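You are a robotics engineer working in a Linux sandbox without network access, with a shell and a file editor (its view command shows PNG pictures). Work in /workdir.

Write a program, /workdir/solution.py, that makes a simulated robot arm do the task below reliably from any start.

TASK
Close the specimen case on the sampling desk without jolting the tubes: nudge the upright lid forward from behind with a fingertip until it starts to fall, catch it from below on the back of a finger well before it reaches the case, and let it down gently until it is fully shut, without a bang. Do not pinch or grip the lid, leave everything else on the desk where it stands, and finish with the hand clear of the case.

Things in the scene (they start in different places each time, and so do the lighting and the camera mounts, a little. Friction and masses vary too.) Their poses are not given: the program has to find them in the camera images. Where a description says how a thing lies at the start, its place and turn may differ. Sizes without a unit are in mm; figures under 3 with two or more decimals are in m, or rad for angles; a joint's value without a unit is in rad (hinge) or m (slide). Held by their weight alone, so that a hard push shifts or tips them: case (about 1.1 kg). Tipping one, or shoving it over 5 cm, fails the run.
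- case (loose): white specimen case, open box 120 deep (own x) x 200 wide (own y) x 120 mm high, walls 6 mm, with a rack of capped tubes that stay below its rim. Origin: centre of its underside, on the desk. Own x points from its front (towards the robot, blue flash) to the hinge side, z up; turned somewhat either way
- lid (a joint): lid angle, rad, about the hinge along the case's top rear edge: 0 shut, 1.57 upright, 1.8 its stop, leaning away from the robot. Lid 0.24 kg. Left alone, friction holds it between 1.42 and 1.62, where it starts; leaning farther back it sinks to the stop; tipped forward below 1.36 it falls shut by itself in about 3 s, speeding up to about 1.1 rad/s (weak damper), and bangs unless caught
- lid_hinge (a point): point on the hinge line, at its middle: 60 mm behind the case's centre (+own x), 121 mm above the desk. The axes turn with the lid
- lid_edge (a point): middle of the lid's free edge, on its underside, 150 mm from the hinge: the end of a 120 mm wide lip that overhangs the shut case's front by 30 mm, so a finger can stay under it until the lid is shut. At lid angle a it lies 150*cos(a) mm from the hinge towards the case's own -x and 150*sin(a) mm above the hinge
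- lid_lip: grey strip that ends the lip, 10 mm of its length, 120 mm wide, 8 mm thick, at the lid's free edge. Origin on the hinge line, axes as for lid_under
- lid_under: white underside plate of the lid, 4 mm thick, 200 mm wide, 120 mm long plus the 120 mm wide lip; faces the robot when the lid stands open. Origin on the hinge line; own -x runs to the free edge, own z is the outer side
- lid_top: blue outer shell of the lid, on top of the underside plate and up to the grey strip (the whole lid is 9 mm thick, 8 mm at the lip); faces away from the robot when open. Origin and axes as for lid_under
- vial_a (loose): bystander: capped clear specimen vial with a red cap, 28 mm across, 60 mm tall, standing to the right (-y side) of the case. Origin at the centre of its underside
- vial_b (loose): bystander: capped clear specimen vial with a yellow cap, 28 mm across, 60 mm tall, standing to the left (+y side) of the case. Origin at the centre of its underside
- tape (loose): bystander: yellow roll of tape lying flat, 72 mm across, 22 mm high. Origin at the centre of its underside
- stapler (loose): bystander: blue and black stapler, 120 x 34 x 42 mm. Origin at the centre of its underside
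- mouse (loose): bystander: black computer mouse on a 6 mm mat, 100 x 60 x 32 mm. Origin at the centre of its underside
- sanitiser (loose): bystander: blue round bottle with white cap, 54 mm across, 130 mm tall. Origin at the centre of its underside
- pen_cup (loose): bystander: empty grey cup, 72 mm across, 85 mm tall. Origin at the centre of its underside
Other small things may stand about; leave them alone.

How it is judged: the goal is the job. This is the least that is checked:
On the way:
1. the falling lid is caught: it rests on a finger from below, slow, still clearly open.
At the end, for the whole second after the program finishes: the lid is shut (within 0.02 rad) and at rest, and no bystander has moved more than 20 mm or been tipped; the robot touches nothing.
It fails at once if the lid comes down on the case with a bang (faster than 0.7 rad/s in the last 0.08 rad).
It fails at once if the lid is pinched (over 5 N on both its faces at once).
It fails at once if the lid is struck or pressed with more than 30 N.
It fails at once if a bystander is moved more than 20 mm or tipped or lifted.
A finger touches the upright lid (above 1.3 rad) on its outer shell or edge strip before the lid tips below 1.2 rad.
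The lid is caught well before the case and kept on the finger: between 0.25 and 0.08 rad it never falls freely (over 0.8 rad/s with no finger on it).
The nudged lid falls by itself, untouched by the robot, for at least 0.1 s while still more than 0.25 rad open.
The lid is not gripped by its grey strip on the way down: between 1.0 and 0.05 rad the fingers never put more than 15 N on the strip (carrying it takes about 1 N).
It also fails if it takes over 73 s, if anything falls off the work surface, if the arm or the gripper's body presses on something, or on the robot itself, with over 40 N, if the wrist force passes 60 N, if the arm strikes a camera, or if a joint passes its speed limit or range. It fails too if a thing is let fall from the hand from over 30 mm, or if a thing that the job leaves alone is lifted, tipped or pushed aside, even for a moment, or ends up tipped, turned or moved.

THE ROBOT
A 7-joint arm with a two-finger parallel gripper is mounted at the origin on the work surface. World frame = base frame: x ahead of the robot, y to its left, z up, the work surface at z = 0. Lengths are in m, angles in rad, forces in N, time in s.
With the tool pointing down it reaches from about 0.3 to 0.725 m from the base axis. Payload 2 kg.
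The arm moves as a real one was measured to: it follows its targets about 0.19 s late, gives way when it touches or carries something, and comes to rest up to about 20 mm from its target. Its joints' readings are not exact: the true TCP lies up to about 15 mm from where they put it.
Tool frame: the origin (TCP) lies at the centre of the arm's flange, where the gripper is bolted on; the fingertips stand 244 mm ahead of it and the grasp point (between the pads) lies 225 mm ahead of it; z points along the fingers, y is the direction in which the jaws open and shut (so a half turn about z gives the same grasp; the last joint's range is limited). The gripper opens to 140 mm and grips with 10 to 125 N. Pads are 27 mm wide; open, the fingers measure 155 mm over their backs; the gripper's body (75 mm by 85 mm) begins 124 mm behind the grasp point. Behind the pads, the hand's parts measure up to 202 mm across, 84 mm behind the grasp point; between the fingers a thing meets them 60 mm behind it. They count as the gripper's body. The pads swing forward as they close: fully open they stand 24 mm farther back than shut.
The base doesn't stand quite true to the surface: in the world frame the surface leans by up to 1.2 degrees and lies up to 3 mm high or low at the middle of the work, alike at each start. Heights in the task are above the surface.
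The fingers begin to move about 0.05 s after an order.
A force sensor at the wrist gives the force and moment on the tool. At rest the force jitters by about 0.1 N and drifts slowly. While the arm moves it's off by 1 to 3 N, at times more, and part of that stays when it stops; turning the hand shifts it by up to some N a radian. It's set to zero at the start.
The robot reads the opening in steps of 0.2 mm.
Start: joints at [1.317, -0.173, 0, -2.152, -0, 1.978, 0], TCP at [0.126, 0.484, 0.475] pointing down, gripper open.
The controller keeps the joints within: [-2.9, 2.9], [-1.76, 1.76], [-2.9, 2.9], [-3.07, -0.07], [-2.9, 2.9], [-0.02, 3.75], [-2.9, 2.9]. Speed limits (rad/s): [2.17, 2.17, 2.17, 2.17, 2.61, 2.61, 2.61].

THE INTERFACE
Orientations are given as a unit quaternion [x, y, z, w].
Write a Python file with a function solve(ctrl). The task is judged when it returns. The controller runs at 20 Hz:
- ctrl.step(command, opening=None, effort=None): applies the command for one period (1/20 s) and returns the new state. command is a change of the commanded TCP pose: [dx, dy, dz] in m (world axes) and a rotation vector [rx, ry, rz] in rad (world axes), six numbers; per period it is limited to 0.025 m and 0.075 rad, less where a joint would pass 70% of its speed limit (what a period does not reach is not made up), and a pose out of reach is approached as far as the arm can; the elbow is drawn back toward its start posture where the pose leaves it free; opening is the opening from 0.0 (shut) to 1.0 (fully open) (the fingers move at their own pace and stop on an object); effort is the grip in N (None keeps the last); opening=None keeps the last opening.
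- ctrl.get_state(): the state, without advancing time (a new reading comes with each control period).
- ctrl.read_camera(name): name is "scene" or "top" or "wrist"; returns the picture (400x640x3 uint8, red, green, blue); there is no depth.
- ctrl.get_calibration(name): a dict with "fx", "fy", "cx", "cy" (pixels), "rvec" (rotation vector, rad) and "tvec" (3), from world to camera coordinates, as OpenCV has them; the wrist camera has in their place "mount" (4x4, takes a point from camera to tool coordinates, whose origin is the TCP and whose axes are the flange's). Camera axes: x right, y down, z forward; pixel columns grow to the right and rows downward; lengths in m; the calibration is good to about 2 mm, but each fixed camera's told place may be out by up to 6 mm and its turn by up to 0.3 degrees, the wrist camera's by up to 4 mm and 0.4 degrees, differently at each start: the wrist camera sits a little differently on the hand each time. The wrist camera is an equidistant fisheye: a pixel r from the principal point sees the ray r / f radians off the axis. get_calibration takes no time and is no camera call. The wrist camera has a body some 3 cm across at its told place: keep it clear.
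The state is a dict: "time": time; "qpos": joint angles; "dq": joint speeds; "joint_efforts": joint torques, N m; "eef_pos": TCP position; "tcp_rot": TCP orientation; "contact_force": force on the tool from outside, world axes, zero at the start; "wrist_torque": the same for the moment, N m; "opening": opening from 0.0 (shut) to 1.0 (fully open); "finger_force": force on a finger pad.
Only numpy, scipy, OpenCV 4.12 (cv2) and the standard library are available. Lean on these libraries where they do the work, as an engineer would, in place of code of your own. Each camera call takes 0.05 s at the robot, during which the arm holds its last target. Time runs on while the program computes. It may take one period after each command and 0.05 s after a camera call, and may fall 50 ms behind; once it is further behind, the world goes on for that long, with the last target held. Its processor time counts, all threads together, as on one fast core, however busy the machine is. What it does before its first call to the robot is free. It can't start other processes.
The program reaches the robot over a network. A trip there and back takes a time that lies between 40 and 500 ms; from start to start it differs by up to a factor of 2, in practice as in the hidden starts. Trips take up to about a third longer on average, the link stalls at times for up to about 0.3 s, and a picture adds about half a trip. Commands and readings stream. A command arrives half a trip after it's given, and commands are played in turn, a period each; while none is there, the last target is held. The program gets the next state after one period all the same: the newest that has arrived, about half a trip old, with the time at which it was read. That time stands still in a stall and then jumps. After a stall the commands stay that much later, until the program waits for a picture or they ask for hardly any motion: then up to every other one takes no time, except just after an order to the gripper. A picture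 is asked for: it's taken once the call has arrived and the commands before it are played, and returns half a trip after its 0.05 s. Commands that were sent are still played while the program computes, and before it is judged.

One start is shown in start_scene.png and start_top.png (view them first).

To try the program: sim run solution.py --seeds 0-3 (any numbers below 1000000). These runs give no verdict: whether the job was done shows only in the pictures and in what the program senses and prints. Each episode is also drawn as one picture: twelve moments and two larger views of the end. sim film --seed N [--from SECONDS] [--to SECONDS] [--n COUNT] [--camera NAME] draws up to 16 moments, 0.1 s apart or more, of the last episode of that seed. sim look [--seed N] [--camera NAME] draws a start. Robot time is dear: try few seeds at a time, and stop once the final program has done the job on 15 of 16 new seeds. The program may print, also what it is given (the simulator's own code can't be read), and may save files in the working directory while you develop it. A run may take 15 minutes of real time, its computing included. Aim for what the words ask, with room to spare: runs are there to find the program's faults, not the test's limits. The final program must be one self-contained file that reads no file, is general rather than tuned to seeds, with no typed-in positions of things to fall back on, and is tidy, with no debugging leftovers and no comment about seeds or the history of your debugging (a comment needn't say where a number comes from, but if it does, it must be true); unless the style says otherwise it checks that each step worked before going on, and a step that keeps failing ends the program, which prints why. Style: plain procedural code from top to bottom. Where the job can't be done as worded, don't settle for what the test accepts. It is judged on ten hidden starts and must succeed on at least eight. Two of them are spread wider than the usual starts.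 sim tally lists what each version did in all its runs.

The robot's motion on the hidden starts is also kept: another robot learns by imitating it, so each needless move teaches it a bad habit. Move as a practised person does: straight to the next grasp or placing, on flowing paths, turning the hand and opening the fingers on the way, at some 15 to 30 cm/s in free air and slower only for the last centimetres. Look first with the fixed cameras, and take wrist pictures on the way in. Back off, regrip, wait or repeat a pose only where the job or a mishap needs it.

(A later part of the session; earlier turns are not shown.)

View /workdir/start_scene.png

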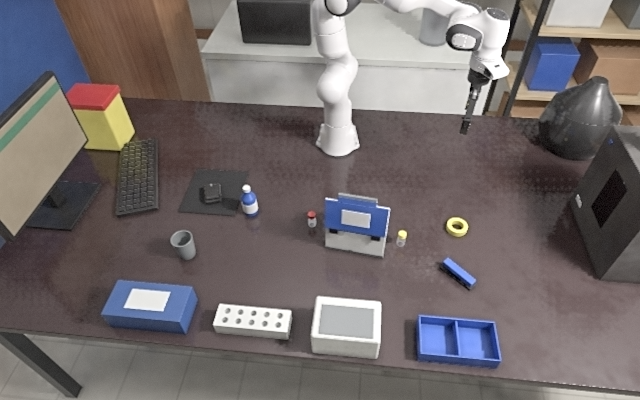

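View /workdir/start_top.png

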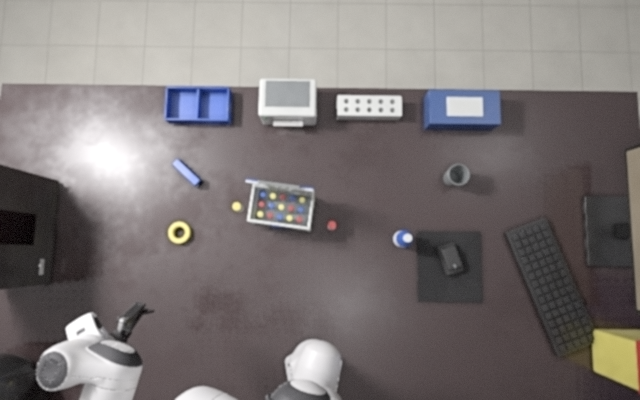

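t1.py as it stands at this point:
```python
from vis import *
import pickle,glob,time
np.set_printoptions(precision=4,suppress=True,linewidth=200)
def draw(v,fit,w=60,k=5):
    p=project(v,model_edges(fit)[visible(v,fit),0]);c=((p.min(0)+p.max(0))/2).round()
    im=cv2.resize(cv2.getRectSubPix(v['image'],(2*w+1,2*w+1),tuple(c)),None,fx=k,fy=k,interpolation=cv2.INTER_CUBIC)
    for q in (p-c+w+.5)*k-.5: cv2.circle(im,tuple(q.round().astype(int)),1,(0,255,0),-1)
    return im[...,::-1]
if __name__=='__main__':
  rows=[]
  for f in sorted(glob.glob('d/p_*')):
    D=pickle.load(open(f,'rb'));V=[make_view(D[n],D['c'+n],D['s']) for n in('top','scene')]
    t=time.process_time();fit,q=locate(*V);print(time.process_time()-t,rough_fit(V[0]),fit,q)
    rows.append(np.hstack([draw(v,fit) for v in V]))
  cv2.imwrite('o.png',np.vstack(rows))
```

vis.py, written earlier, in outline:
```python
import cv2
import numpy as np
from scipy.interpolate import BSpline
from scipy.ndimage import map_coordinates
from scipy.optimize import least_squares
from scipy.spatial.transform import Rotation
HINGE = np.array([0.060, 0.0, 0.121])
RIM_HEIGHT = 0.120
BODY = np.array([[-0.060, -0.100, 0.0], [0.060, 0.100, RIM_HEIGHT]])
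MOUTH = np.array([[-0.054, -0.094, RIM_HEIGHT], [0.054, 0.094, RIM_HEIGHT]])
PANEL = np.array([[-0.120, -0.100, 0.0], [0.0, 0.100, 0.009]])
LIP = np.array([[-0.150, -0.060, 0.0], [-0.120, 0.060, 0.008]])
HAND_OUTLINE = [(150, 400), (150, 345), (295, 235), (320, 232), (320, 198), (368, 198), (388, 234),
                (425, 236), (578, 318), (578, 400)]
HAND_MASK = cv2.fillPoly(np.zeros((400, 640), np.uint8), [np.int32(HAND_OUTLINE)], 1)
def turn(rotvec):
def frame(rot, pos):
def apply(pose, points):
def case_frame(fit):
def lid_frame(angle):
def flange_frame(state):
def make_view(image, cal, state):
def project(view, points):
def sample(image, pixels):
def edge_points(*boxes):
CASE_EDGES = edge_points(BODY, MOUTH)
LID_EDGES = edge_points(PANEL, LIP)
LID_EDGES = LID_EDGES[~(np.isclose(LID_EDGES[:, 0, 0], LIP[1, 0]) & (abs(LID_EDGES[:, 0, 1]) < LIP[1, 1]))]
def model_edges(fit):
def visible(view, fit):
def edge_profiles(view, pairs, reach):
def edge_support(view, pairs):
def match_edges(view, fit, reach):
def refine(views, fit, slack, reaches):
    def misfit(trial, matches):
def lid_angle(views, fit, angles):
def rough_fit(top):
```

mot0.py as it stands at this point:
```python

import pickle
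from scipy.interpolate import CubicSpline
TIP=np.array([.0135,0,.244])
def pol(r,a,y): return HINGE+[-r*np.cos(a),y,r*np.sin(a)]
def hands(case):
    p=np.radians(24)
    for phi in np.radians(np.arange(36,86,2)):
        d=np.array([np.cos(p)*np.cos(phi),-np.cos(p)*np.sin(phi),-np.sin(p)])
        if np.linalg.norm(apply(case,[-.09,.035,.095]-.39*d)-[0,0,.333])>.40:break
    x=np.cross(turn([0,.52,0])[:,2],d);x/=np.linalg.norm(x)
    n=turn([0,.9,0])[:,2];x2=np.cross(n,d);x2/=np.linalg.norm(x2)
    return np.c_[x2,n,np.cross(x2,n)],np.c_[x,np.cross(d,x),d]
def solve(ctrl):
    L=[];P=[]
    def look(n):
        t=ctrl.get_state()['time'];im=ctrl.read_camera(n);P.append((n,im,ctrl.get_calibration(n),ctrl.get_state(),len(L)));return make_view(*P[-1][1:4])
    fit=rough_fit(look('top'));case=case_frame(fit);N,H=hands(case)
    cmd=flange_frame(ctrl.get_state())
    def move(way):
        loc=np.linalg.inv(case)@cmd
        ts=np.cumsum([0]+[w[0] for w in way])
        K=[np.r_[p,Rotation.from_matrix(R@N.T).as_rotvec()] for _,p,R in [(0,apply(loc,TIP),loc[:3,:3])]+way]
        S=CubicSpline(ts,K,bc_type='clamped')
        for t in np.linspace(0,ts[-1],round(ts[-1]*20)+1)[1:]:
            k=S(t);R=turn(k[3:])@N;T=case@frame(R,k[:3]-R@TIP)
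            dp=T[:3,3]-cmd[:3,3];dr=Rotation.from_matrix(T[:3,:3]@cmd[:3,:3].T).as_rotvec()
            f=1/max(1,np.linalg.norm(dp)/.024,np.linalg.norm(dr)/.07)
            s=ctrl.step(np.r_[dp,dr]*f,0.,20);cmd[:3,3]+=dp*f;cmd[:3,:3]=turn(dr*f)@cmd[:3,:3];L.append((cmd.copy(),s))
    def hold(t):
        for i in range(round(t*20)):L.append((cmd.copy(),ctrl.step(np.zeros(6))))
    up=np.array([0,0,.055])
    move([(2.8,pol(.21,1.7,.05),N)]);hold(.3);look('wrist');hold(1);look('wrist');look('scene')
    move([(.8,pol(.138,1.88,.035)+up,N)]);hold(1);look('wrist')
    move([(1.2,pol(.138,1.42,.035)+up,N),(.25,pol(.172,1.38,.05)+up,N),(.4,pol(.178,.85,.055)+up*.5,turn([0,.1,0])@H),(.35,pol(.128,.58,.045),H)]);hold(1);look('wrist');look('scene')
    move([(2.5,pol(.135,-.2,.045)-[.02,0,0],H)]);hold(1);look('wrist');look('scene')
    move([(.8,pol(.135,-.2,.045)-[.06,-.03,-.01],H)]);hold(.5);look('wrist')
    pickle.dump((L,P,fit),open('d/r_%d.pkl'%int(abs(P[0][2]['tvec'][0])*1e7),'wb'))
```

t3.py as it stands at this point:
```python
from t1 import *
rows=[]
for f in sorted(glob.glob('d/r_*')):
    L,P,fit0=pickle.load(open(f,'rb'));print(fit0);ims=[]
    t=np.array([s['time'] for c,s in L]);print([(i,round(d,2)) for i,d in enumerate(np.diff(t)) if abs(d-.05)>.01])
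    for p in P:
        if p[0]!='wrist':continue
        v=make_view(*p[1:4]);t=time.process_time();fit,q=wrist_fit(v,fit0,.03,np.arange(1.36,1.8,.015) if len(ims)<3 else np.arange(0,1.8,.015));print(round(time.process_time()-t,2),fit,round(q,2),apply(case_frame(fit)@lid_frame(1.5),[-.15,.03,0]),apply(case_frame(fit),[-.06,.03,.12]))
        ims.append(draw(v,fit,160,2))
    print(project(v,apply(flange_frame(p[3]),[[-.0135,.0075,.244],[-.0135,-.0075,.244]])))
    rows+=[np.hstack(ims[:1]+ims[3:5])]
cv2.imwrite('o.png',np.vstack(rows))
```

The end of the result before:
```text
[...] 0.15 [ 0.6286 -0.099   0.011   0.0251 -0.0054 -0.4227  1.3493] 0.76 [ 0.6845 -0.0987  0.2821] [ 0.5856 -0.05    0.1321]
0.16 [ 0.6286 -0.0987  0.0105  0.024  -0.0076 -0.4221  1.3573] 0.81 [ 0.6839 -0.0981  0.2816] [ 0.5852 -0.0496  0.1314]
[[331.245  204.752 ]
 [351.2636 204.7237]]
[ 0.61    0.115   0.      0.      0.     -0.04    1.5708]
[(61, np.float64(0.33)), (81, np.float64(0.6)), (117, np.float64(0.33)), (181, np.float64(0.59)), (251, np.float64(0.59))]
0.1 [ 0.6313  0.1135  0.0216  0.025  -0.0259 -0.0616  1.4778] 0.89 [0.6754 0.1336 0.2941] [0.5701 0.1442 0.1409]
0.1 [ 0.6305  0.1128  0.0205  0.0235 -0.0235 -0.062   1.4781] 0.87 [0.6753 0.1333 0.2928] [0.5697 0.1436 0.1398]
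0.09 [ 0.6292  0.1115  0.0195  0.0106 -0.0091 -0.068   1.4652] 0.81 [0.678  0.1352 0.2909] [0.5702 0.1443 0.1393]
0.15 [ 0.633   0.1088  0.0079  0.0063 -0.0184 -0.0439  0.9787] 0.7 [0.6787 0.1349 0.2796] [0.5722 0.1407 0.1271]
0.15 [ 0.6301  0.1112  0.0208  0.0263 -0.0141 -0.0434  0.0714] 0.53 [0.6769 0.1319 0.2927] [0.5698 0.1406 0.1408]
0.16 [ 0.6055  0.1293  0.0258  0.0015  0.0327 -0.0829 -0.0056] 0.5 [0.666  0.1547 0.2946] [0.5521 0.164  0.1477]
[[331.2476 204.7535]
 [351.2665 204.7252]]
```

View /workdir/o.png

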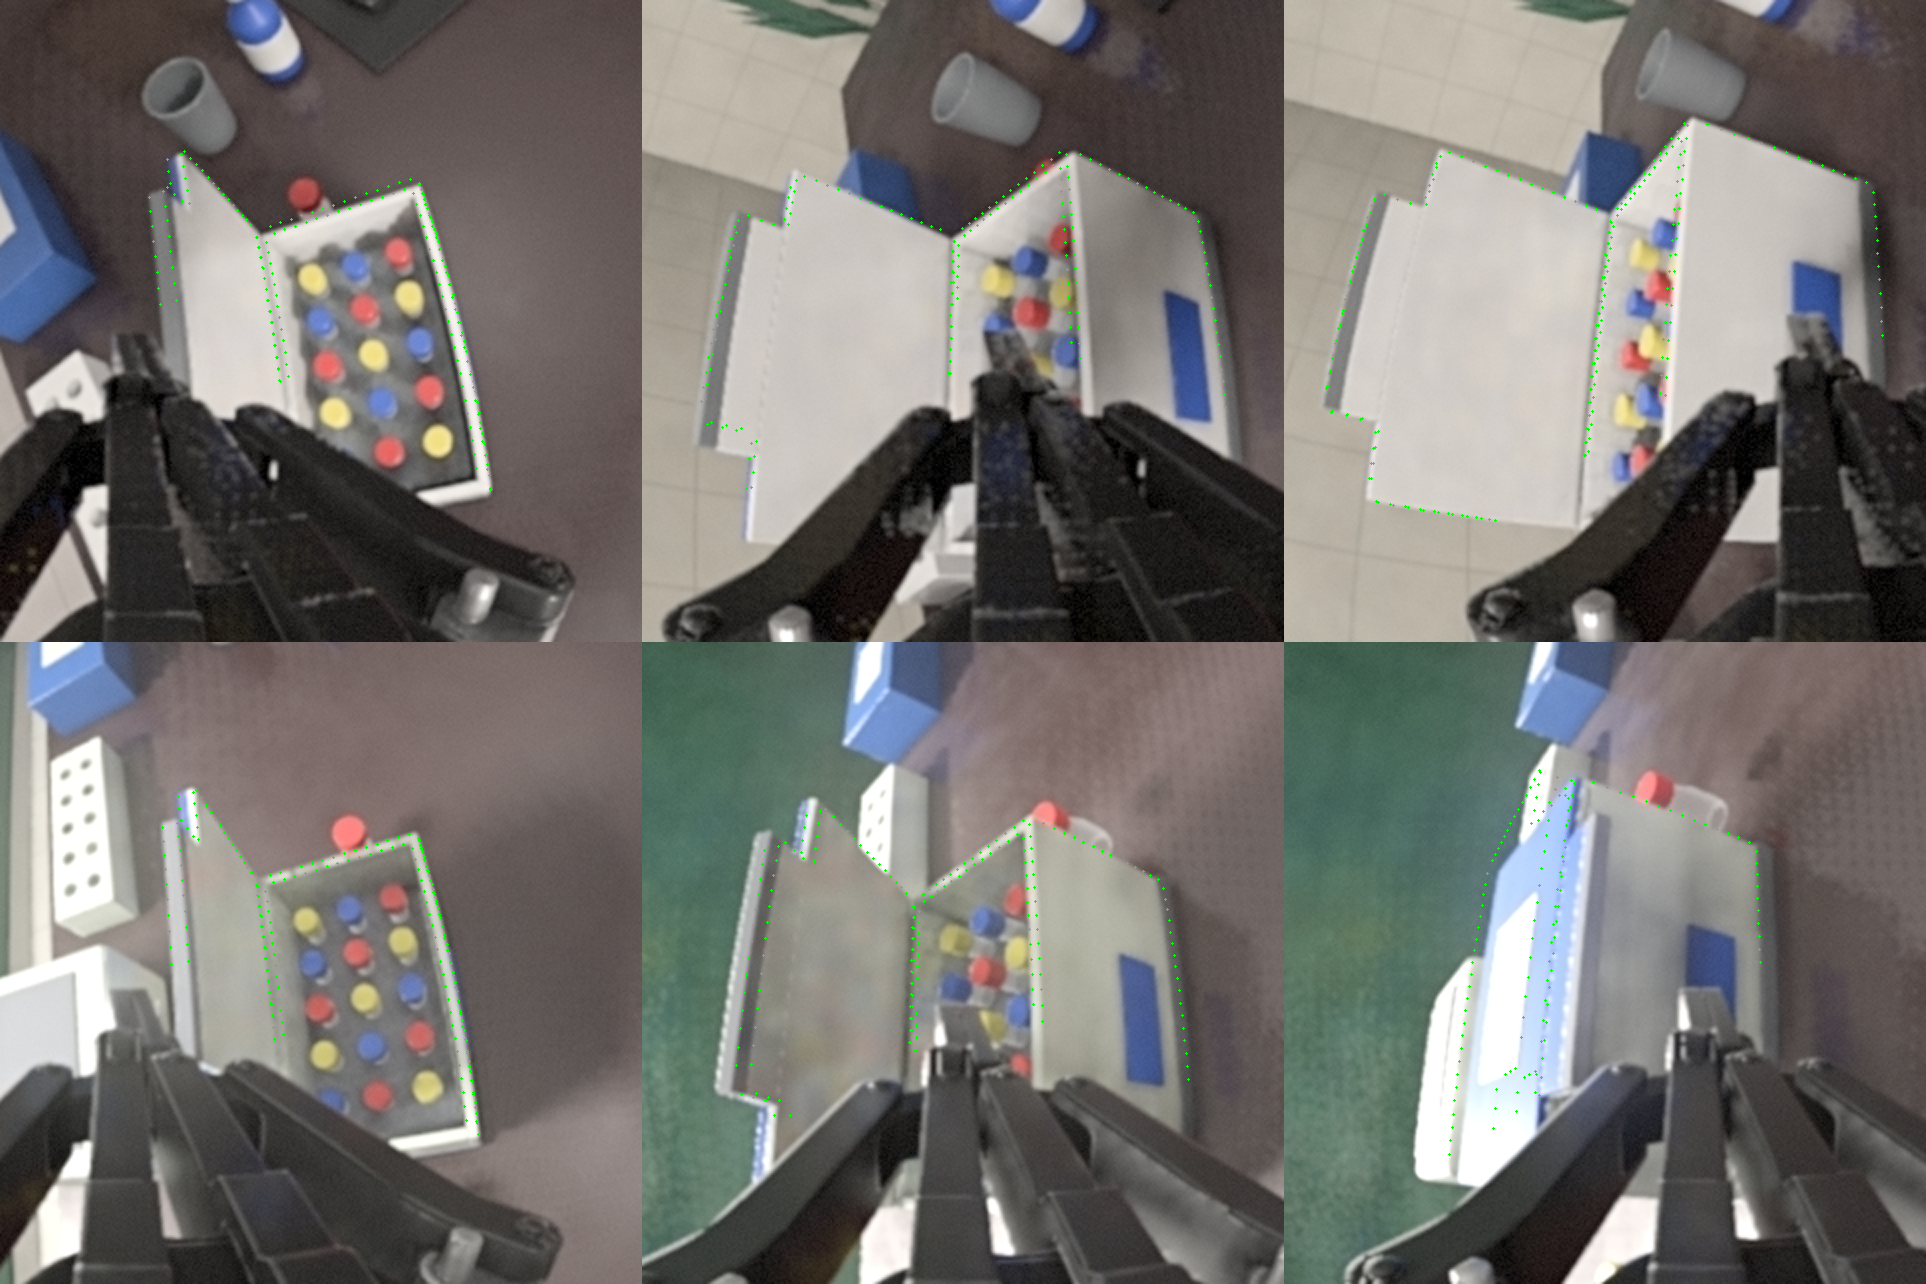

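```bash
cd /workdir; python3 - <<'E'
s=open('mot0.py').read()
a=s.index("    up=np");b=s.index("    pickle.dump")
s=s[:a]+'''    move([(2.8,[.085,.135,.305],N)]);hold(.3);look('wrist')
    move([(.8,[.02,.17,.32],N)]);hold(.4);look('wrist')
    move([(1.2,[-.10,.14,.22],H)]);hold(.4);look('wrist');look('scene')
'''+s[b:].replace('d/r_','d/s_')
open('probe.py','w').write(open('vis.py').read()+s)
E
sim run probe.py --seeds 3-5; sed -e 's/r_\*/s_*/' -e 's/ims\[:1\]+ims\[3:5\]/ims/' t3.py > t4.py; python3 t4.py
```

View /workdir/o.png

```text
seed 3: ran (8.49 s, 0.05 s of it while the program computed)
  peaks (forces smoothed over 0.04 s; joint_speed as a share of its limit): {'wrist_N': 1.59, 'joint_speed': 0.28}
seed 4: ran (8.53 s, 0.05 s of it while the program computed)
  peaks (forces smoothed over 0.04 s; joint_speed as a share of its limit): {'wrist_N': 1.44, 'joint_speed': 0.43}
seed 5: ran (8.54 s, 0.05 s of it while the program computed)
  peaks (forces smoothed over 0.04 s; joint_speed as a share of its limit): {'wrist_N': 1.45, 'joint_speed': 0.43}
seed 3 drawn, picture: /workdir/pics/film_7_3.png
seed 4 drawn, picture: /workdir/pics/film_7_4.png
seed 5 drawn, picture: /workdir/pics/film_7_5.png
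3 run
[ 0.625   0.016   0.      0.      0.     -0.12    1.5708]
[(61, np.float64(0.31)), (85, np.float64(0.31))]
0.14 [ 0.636   0.0146  0.0157  0.0179 -0.013  -0.1434  1.4301] 0.85 [0.6856 0.0324 0.2873] [0.5793 0.0507 0.1356]
0.15 [ 0.637   0.0136  0.0138  0.0112 -0.0258 -0.1396  1.4167] 0.78 [0.6831 0.0334 0.2859] [0.5787 0.0503 0.1327]
0.13 [ 0.6371  0.0192  0.0098  0.0236 -0.0223 -0.1362  1.4477] 0.79 [0.6841 0.0358 0.282 ] [0.5791 0.0542 0.1294]
[[331.2613 205.0534]
 [351.306  205.0216]]
[ 0.616  -0.122   0.      0.      0.      0.2     1.5708]
[(61, np.float64(0.29)), (85, np.float64(0.3))]
0.11 [ 0.6284 -0.1169  0.0153  0.0043 -0.0124  0.1779  1.4338] 0.77 [ 0.6684 -0.0798  0.2866] [ 0.5626 -0.0985  0.1346]
0.11 [ 0.6335 -0.1174  0.013   0.0096 -0.0617  0.1828  1.4844] 0.82 [ 0.6599 -0.0815  0.2861] [ 0.5618 -0.0999  0.1289]
0.08 [ 0.6342 -0.1179  0.013   0.0032 -0.0654  0.184   1.4859] 0.79 [ 0.6595 -0.0803  0.2859] [ 0.562  -0.0998  0.1286]
[[331.1037 204.7568]
 [351.1183 204.7336]]
[ 0.619  -0.065   0.      0.      0.     -0.24    1.5708]
[(61, np.float64(0.31)), (85, np.float64(0.31))]
0.13 [ 0.635  -0.0726  0.0087  0.0093 -0.0244 -0.2545  1.553 ] 0.85 [ 0.6837 -0.0585  0.2807] [ 0.5815 -0.0296  0.1278]
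0.15 [ 0.6347 -0.0741  0.0067  0.006  -0.0202 -0.2558  1.5335] 0.74 [ 0.6845 -0.0592  0.2784] [ 0.5818 -0.0306  0.1259]
0.13 [ 0.6443 -0.0776  0.0045 -0.0347 -0.0005 -0.2884  1.4414] 0.62 [ 0.7    -0.0535  0.2745] [ 0.5952 -0.0276  0.1228]
[[331.2294 205.2308]
 [351.2836 205.1985]]
```

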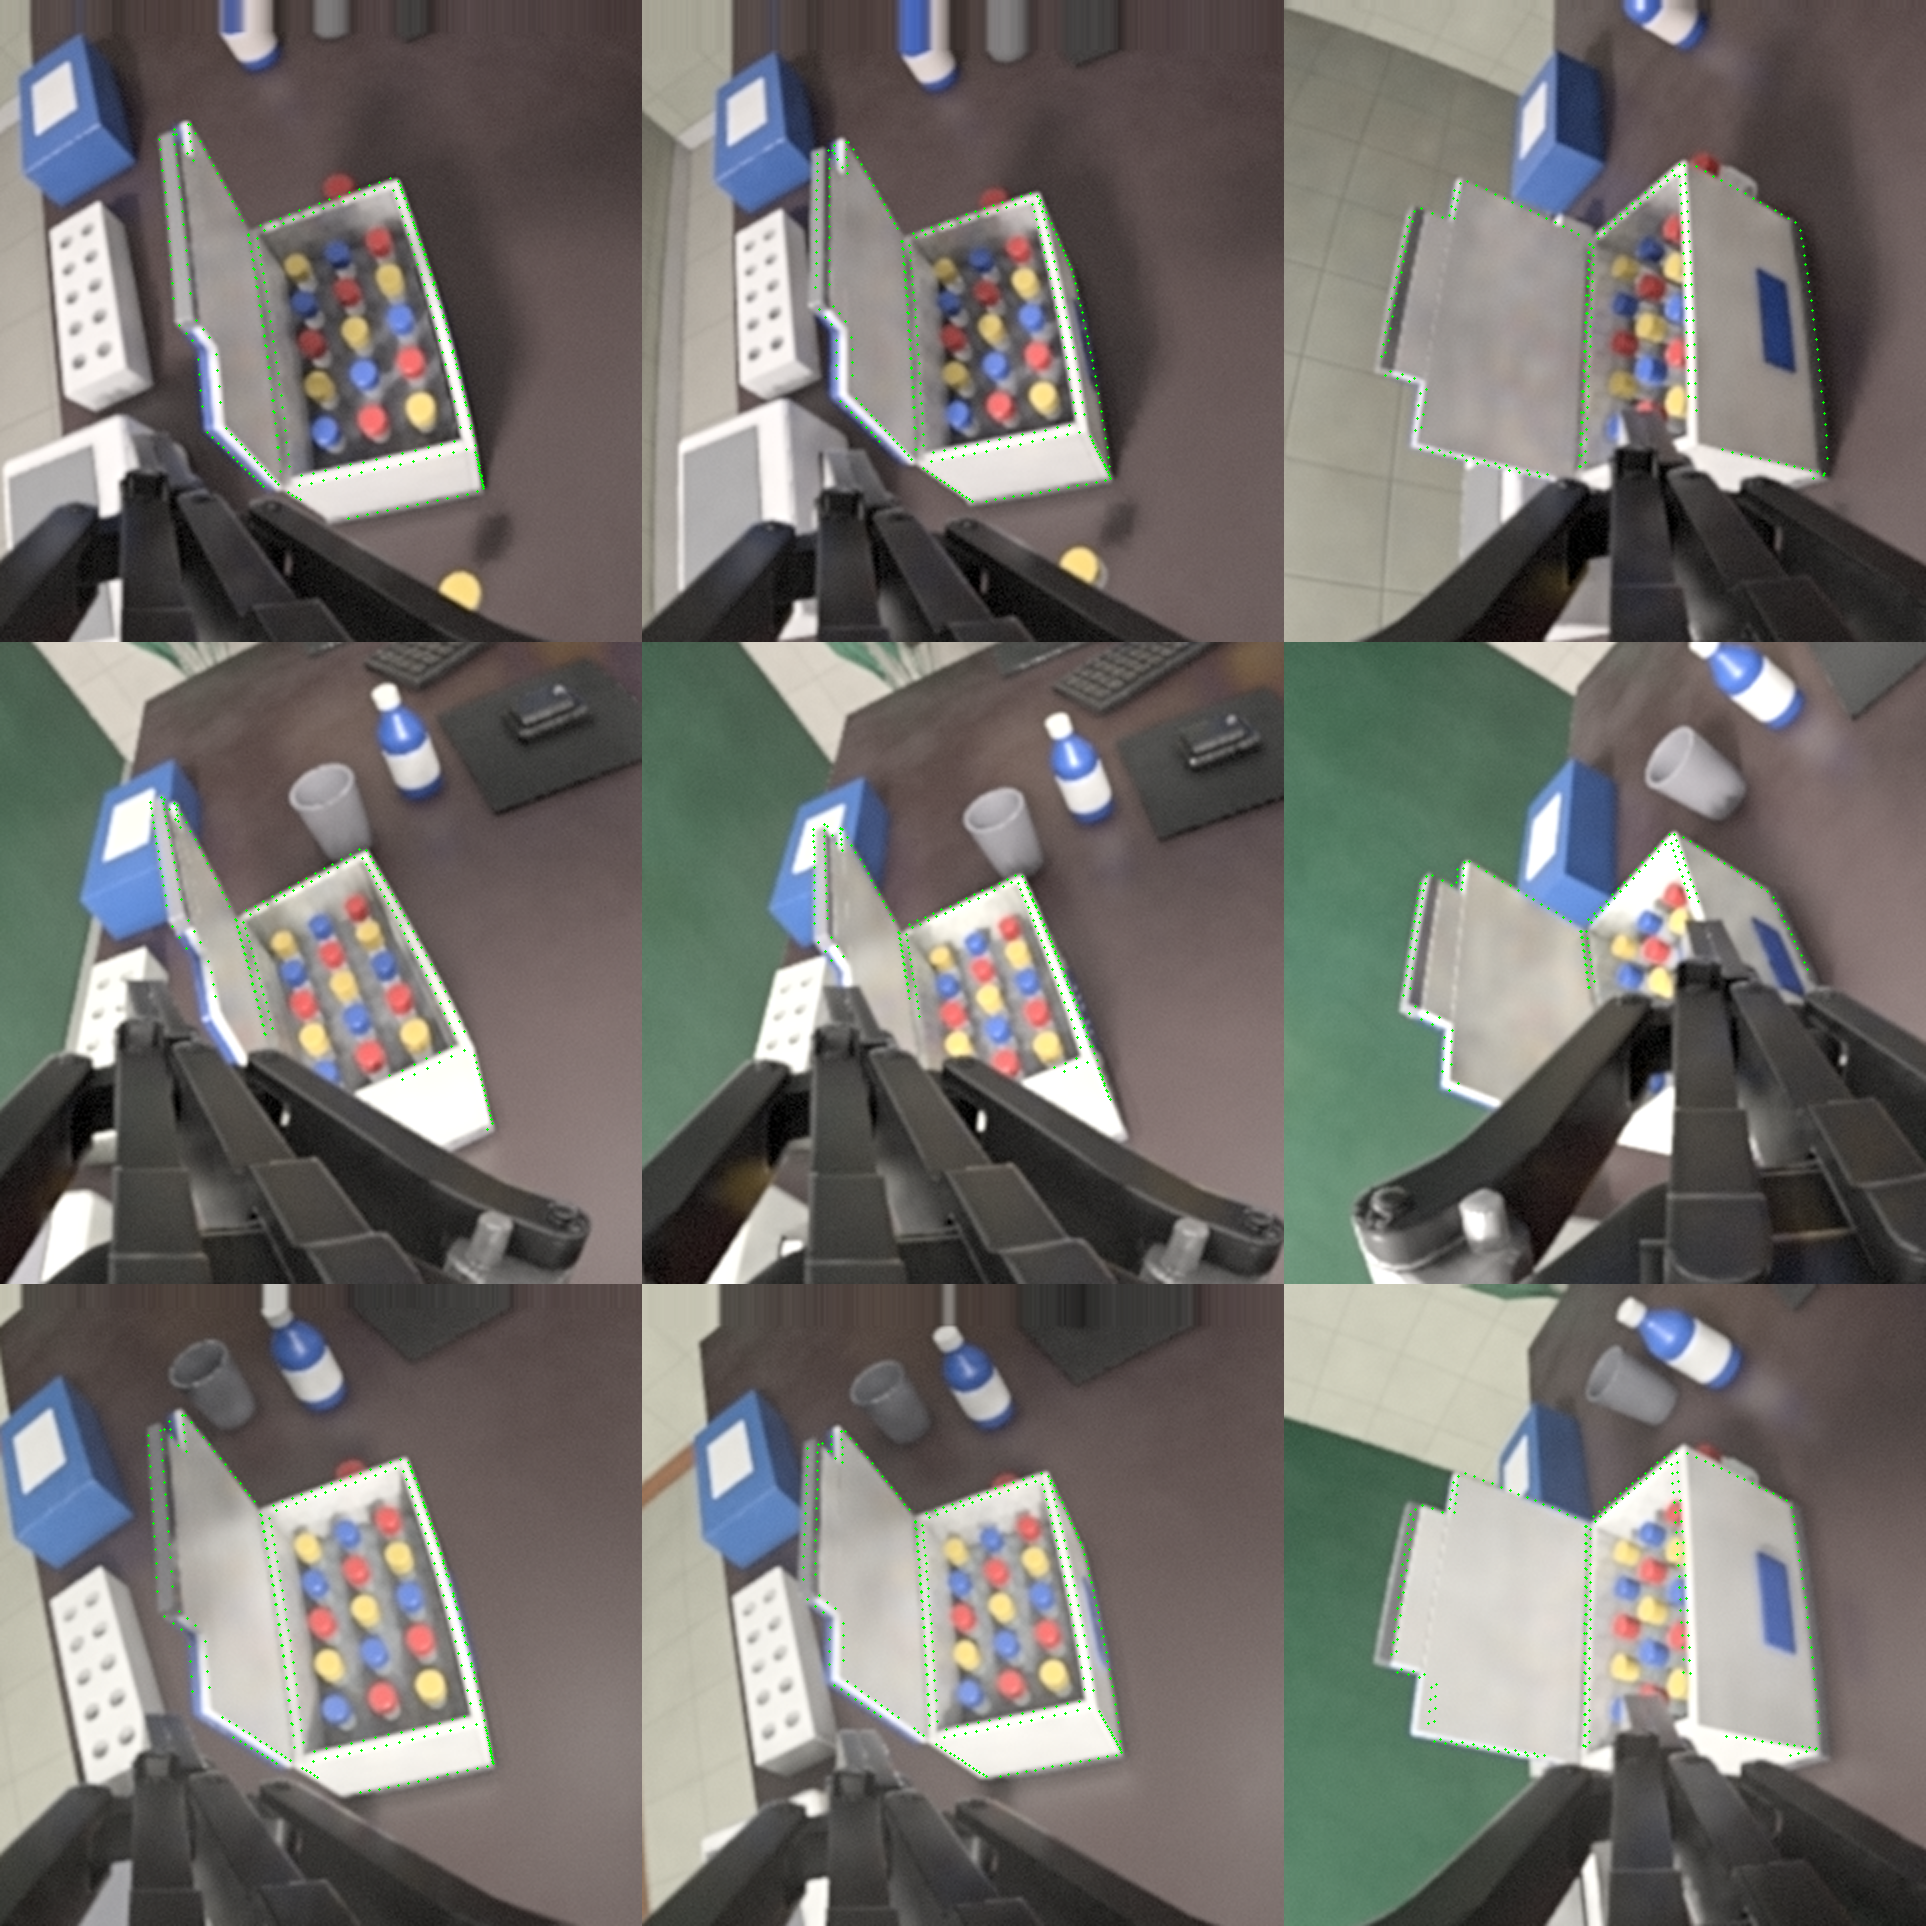

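```bash
cd /workdir; cat > t5.py <<'E'
from t1 import *
def tints(im):
    r,g,b=cv2.split(im);return r-np.maximum(g,b),np.minimum(r,g)-b,b-np.maximum(r,g)
def blobs(v):
    T=np.array(tints(v['smooth']));out=[]
    for k in range(3):
        n,l,st,c=cv2.connectedComponentsWithStats(np.uint8((T[k]>32)&(T.argmax(0)==k)));out.append(c[(st[:,4]>40)&(st[:,4]<500)])
    return out
def grid(g):
    i,j=np.mgrid[-1:2,-2:3].reshape(2,-1);return np.c_[g[3]+i*g[0],g[4]+j*g[1],0*i+g[2]],(j-i+1)%3
for f in sorted(glob.glob('d/s_*')):
    L,P,fit0=pickle.load(open(f,'rb'));V=[make_view(*p[1:4]) for p in P[:3]]
    F=[wrist_fit(v,fit0,.03,np.arange(1.36,1.8,.015))[0] for v in V];B=[blobs(v) for v in V]
    for sel in([0],[1],[0,1],[0,1,2]):
      def res(g):
        p,col=grid(g);r=[]
        for k in sel:
            for q,c in zip(project(V[k],apply(case_frame(F[k]),p)),col):
                d=B[k][c]-q;r.append(d[np.linalg.norm(d,axis=1).argmin()])
        return np.ravel(r)
      r=min((least_squares(res,[.032,.036,z,0,0],loss='cauchy',f_scale=.7) for z in(.07,.08,.09,.1)),key=lambda r:r.cost);print(sel,r.x,np.median(abs(r.fun)))
E
python3 t5.py
cat > t6.py <<'E'
from t1 import *
ims=[]
for f in sorted(glob.glob('d/[rs]_*')):
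    L,P,fit0=pickle.load(open(f,'rb'));p=[p for p in P if p[0]=='wrist'][-2 if 'r_' in f else -1];v=make_view(*p[1:4])
    im=cv2.resize(p[1][185:265,300:400],None,fx=6,fy=6,interpolation=cv2.INTER_CUBIC)
    for q in project(v,apply(flange_frame(p[3]),[[x,y,z] for x in(-.0135,.0135) for y in(-.0075,.0075) for z in(.244,.18)])):cv2.circle(im,tuple(np.int32((q-[300,185]+.5)*6)),3,(0,255,0),-1)
    ims.append(im)
cv2.imwrite('o.png',np.vstack([np.hstack(ims[:3]),np.hstack(ims[3:]+ims[:1])])[...,::-1])
E
sed -i 's/for p in P\[:3\]/for p in P[1:4]/' t5.py; python3 t5.py; python3 t6.py
```

View /workdir/o.png

```text
[0] [ 0.0005  0.      0.0781 -0.0162 -0.1602] 2.424240675685226
[1] [ 0.0273  0.0273  0.1577 -0.009   0.0296] 0.1981745409435689
[0, 1] [ 0.0356  0.0357  0.0608  0.0074 -0.0226] 0.6701505821872047
[0, 1, 2] [ 0.0328  0.0328  0.0937  0.002  -0.0055] 0.5461415441649109
[0] [-0.0001  0.      0.1192 -0.0134 -0.1466] 25.266721776401766
[1] [ 0.0323  0.0319  0.0983  0.0005 -0.002 ] 0.21669276357646083
[0, 1] [ 0.0416  0.0411 -0.001   0.0107 -0.0854] 1.3147177297071124
[0, 1, 2] [ 0.0317  0.0313  0.1041 -0.0001  0.003 ] 0.38512880656023185
[0] [-0.0001 -0.     -0.0259  0.0019 -0.1647] 20.690063032516164
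[1] [ 0.0347  0.0344  0.0762  0.006  -0.0142] 0.059637418885792215
[0, 1] [ 0.0768  0.0759 -0.4143  0.088  -0.2751] 0.19393169676159516
[0, 1, 2] [ 0.0326  0.0322  0.1008  0.0019 -0.0012] 0.147918751869355
[0] [ 0.0273  0.0273  0.1577 -0.009   0.0296] 0.1981745409435689
[1] [ 0.0348  0.0349  0.0657  0.0101 -0.0234] 0.24179461556387594
[0, 1] [0.0319 0.032  0.1034 0.     0.0001] 0.24534536015789854
[0, 1, 2] [ 0.0316  0.0318  0.106  -0.0005  0.0014] 0.26225334538514744
[0] [ 0.0323  0.0319  0.0983  0.0005 -0.002 ] 0.21669276357646083
[1] [ 0.0308  0.0302  0.1149 -0.0019  0.0128] 0.1926479300570918
[0, 1] [ 0.0317  0.0312  0.1049 -0.0002  0.0037] 0.19203071501556224
[0, 1, 2] [ 0.0317  0.0312  0.1041 -0.0001  0.0032] 0.32781390627624774
[0] [ 0.0347  0.0344  0.0762  0.006  -0.0142] 0.059637418885792215
[1] [ 0.034   0.0336  0.0836  0.0067 -0.0118] 0.07118547064213487
[0, 1] [ 0.0326  0.0322  0.1008  0.0018 -0.0012] 0.08414438582159534
[0, 1, 2] [ 0.0326  0.0322  0.101   0.0018 -0.0011] 0.1326218696157042
```

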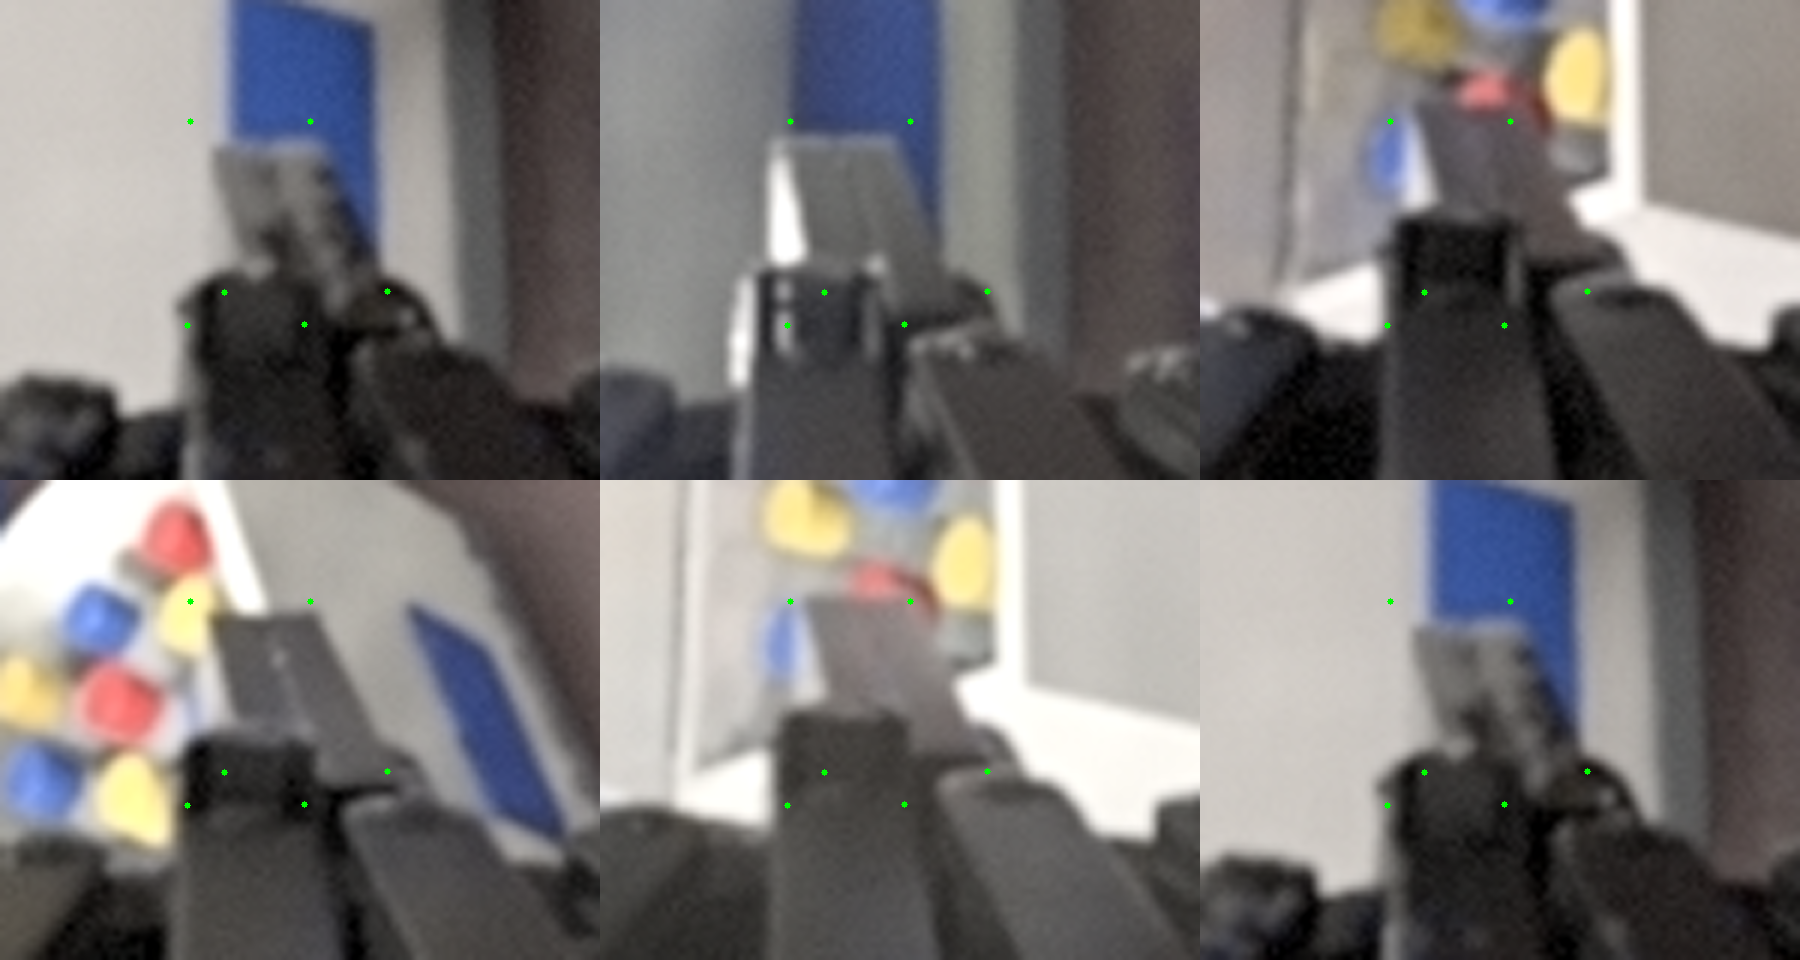

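```bash
cd /workdir; cat > caps.py <<'E'
from vis import *
from scipy.spatial import cKDTree
ROW, COLUMN = np.mgrid[-1:2, -2:3].reshape(2, -1)
CAPS = np.c_[0.032 * ROW, 0.032 * COLUMN, np.full(15, 0.103)]
CAP_COLOURS = (COLUMN - ROW + 1) % 3
def tints(image):
    red, green, blue = cv2.split(image)
    return np.array([red - np.maximum(green, blue), np.minimum(red, green) - blue, blue - np.maximum(red, green)])
def cap_blobs(view):
    tint = tints(view["smooth"]); best=tint.max(0);out=[]
    for k in range(3):
        _,_,st,c=cv2.connectedComponentsWithStats(np.uint8((tint[k]>32)&(tint[k]==best)))
        out+=[(*p,1000*k) for p,a in zip(c,st[:,4]) if 40<a<500]
    return np.array(out)
def cap_fit(view,fit):
    B=cap_blobs(view);tree=cKDTree(B)
    ex=lambda f:np.c_[project(view,apply(case_frame(f),CAPS)),1000*CAP_COLOURS]
    E=ex(fit);sh=(B[:,None]-E).reshape(-1,3);sh=sh[np.linalg.norm(sh,axis=1)<60]
    d,i=tree.query(E+sh[:,None]);b=np.minimum(d,8).sum(1).argmin();ok=d[b]<8;tg=B[i[b]]
    def res(f):return np.r_[(ex(f)-tg)[ok,:2].ravel()/.3,(f[3:5]-fit[3:5])/.02]
    r=least_squares(res,fit[:6],loss='soft_l1',x_scale=.01)
    return np.r_[r.x,fit[6]],ok.sum(),np.std(r.fun[:-2])*.3
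E
cat > t7.py <<'E'
from t1 import *
from caps import *
ims=[]
for f in sorted(glob.glob('d/[rs]_*')):
    L,P,fit0=pickle.load(open(f,'rb'));print(fit0)
    for k,p in enumerate([p for p in P if p[0]=='wrist'][:3]):
        v=make_view(*p[1:4]);fit,n,e=cap_fit(v,fit0);fit[6]=lid_angle([v],fit,np.arange(1.3,1.8,.01))
        print(fit,n,round(e,2),apply(case_frame(fit)@lid_frame(1.5),[-.15,.03,0]),apply(case_frame(fit),[-.06,.03,.12]))
        if k==0:ims.append(draw(v,fit,140,2))
ims.append(draw(v,fit,140,2))
cv2.imwrite('o.png',np.vstack([np.hstack(ims[:3]),np.hstack(ims[3:])]))
E
python3 t7.py
```

View /workdir/o.png

```text
[ 0.616  -0.107   0.      0.      0.     -0.44    1.5708]
[ 0.6334 -0.1086  0.0142  0.015  -0.0238 -0.4279  1.56  ] 14 0.08 [ 0.6844 -0.1059  0.2862] [ 0.5884 -0.0582  0.134 ]
[ 0.6324 -0.1085  0.0134  0.0159 -0.0222 -0.4279  1.56  ] 14 0.08 [ 0.6837 -0.1061  0.2853] [ 0.5876 -0.0583  0.1332]
[ 0.6312 -0.1089  0.0129  0.0125 -0.017  -0.4283  1.55  ] 14 0.08 [ 0.684  -0.1055  0.2845] [ 0.587  -0.0582  0.1328]
[ 0.61    0.115   0.      0.      0.     -0.04    1.5708]
[ 0.6321  0.1078  0.0178  0.0055 -0.0284 -0.063   1.49  ] 15 0.46 [0.6756 0.1332 0.2899] [0.5707 0.1409 0.1363]
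[ 0.6309  0.1075  0.0173  0.0047 -0.0214 -0.0638  1.48  ] 15 0.44 [0.6763 0.133  0.289 ] [0.5704 0.1407 0.1361]
[ 0.6299  0.1072  0.0174  0.0017 -0.0169 -0.0619  1.48  ] 15 0.6 [0.6764 0.1337 0.2889] [0.5698 0.1407 0.1365]
[ 0.625   0.016   0.      0.      0.     -0.12    1.5708]
[ 0.6408  0.0115  0.0132 -0.001  -0.0546 -0.1456  1.48  ] 15 0.19 [0.6791 0.0343 0.2863] [0.5793 0.05   0.13  ]
[ 0.6397  0.0091  0.0101 -0.0039 -0.0456 -0.152   1.47  ] 15 0.19 [0.6807 0.0323 0.2828] [0.5795 0.0483 0.1273]
[ 0.6344  0.0192  0.0117  0.0326  0.0312 -0.1428  1.4   ] 15 1.18 [0.696  0.0331 0.2812] [0.5831 0.0535 0.1346]
[ 0.616  -0.122   0.      0.      0.      0.2     1.5708]
[ 0.6312 -0.1175  0.0113  0.0124 -0.0329  0.1828  1.46  ] 15 0.61 [ 0.6654 -0.0823  0.2837] [ 0.5628 -0.1003  0.1294]
[ 0.6312 -0.1145  0.0118  0.0243 -0.0369  0.1819  1.46  ] 14 0.34 [ 0.6643 -0.0826  0.2847] [ 0.5624 -0.0987  0.1298]
[ 0.6257 -0.1138  0.0148 -0.012  -0.0078  0.1923  1.38  ] 8 0.88 [ 0.6664 -0.0717  0.2853] [ 0.5602 -0.0944  0.1341]
[ 0.619  -0.065   0.      0.      0.     -0.24    1.5708]
[ 0.6371 -0.0701  0.0122  0.0187 -0.032  -0.2532  1.54  ] 15 0.1 [ 0.6837 -0.0585  0.2848] [ 0.5826 -0.0283  0.1314]
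[ 0.6359 -0.0705  0.0109  0.019  -0.0279 -0.2545  1.53  ] 15 0.12 [ 0.6837 -0.059   0.2832] [ 0.5821 -0.0286  0.1302]
[ 0.6345 -0.0631  0.0107  0.0402  0.0259 -0.2496  1.5   ] 15 1.02 [ 0.6967 -0.0571  0.2803] [ 0.5869 -0.0241  0.1337]
```

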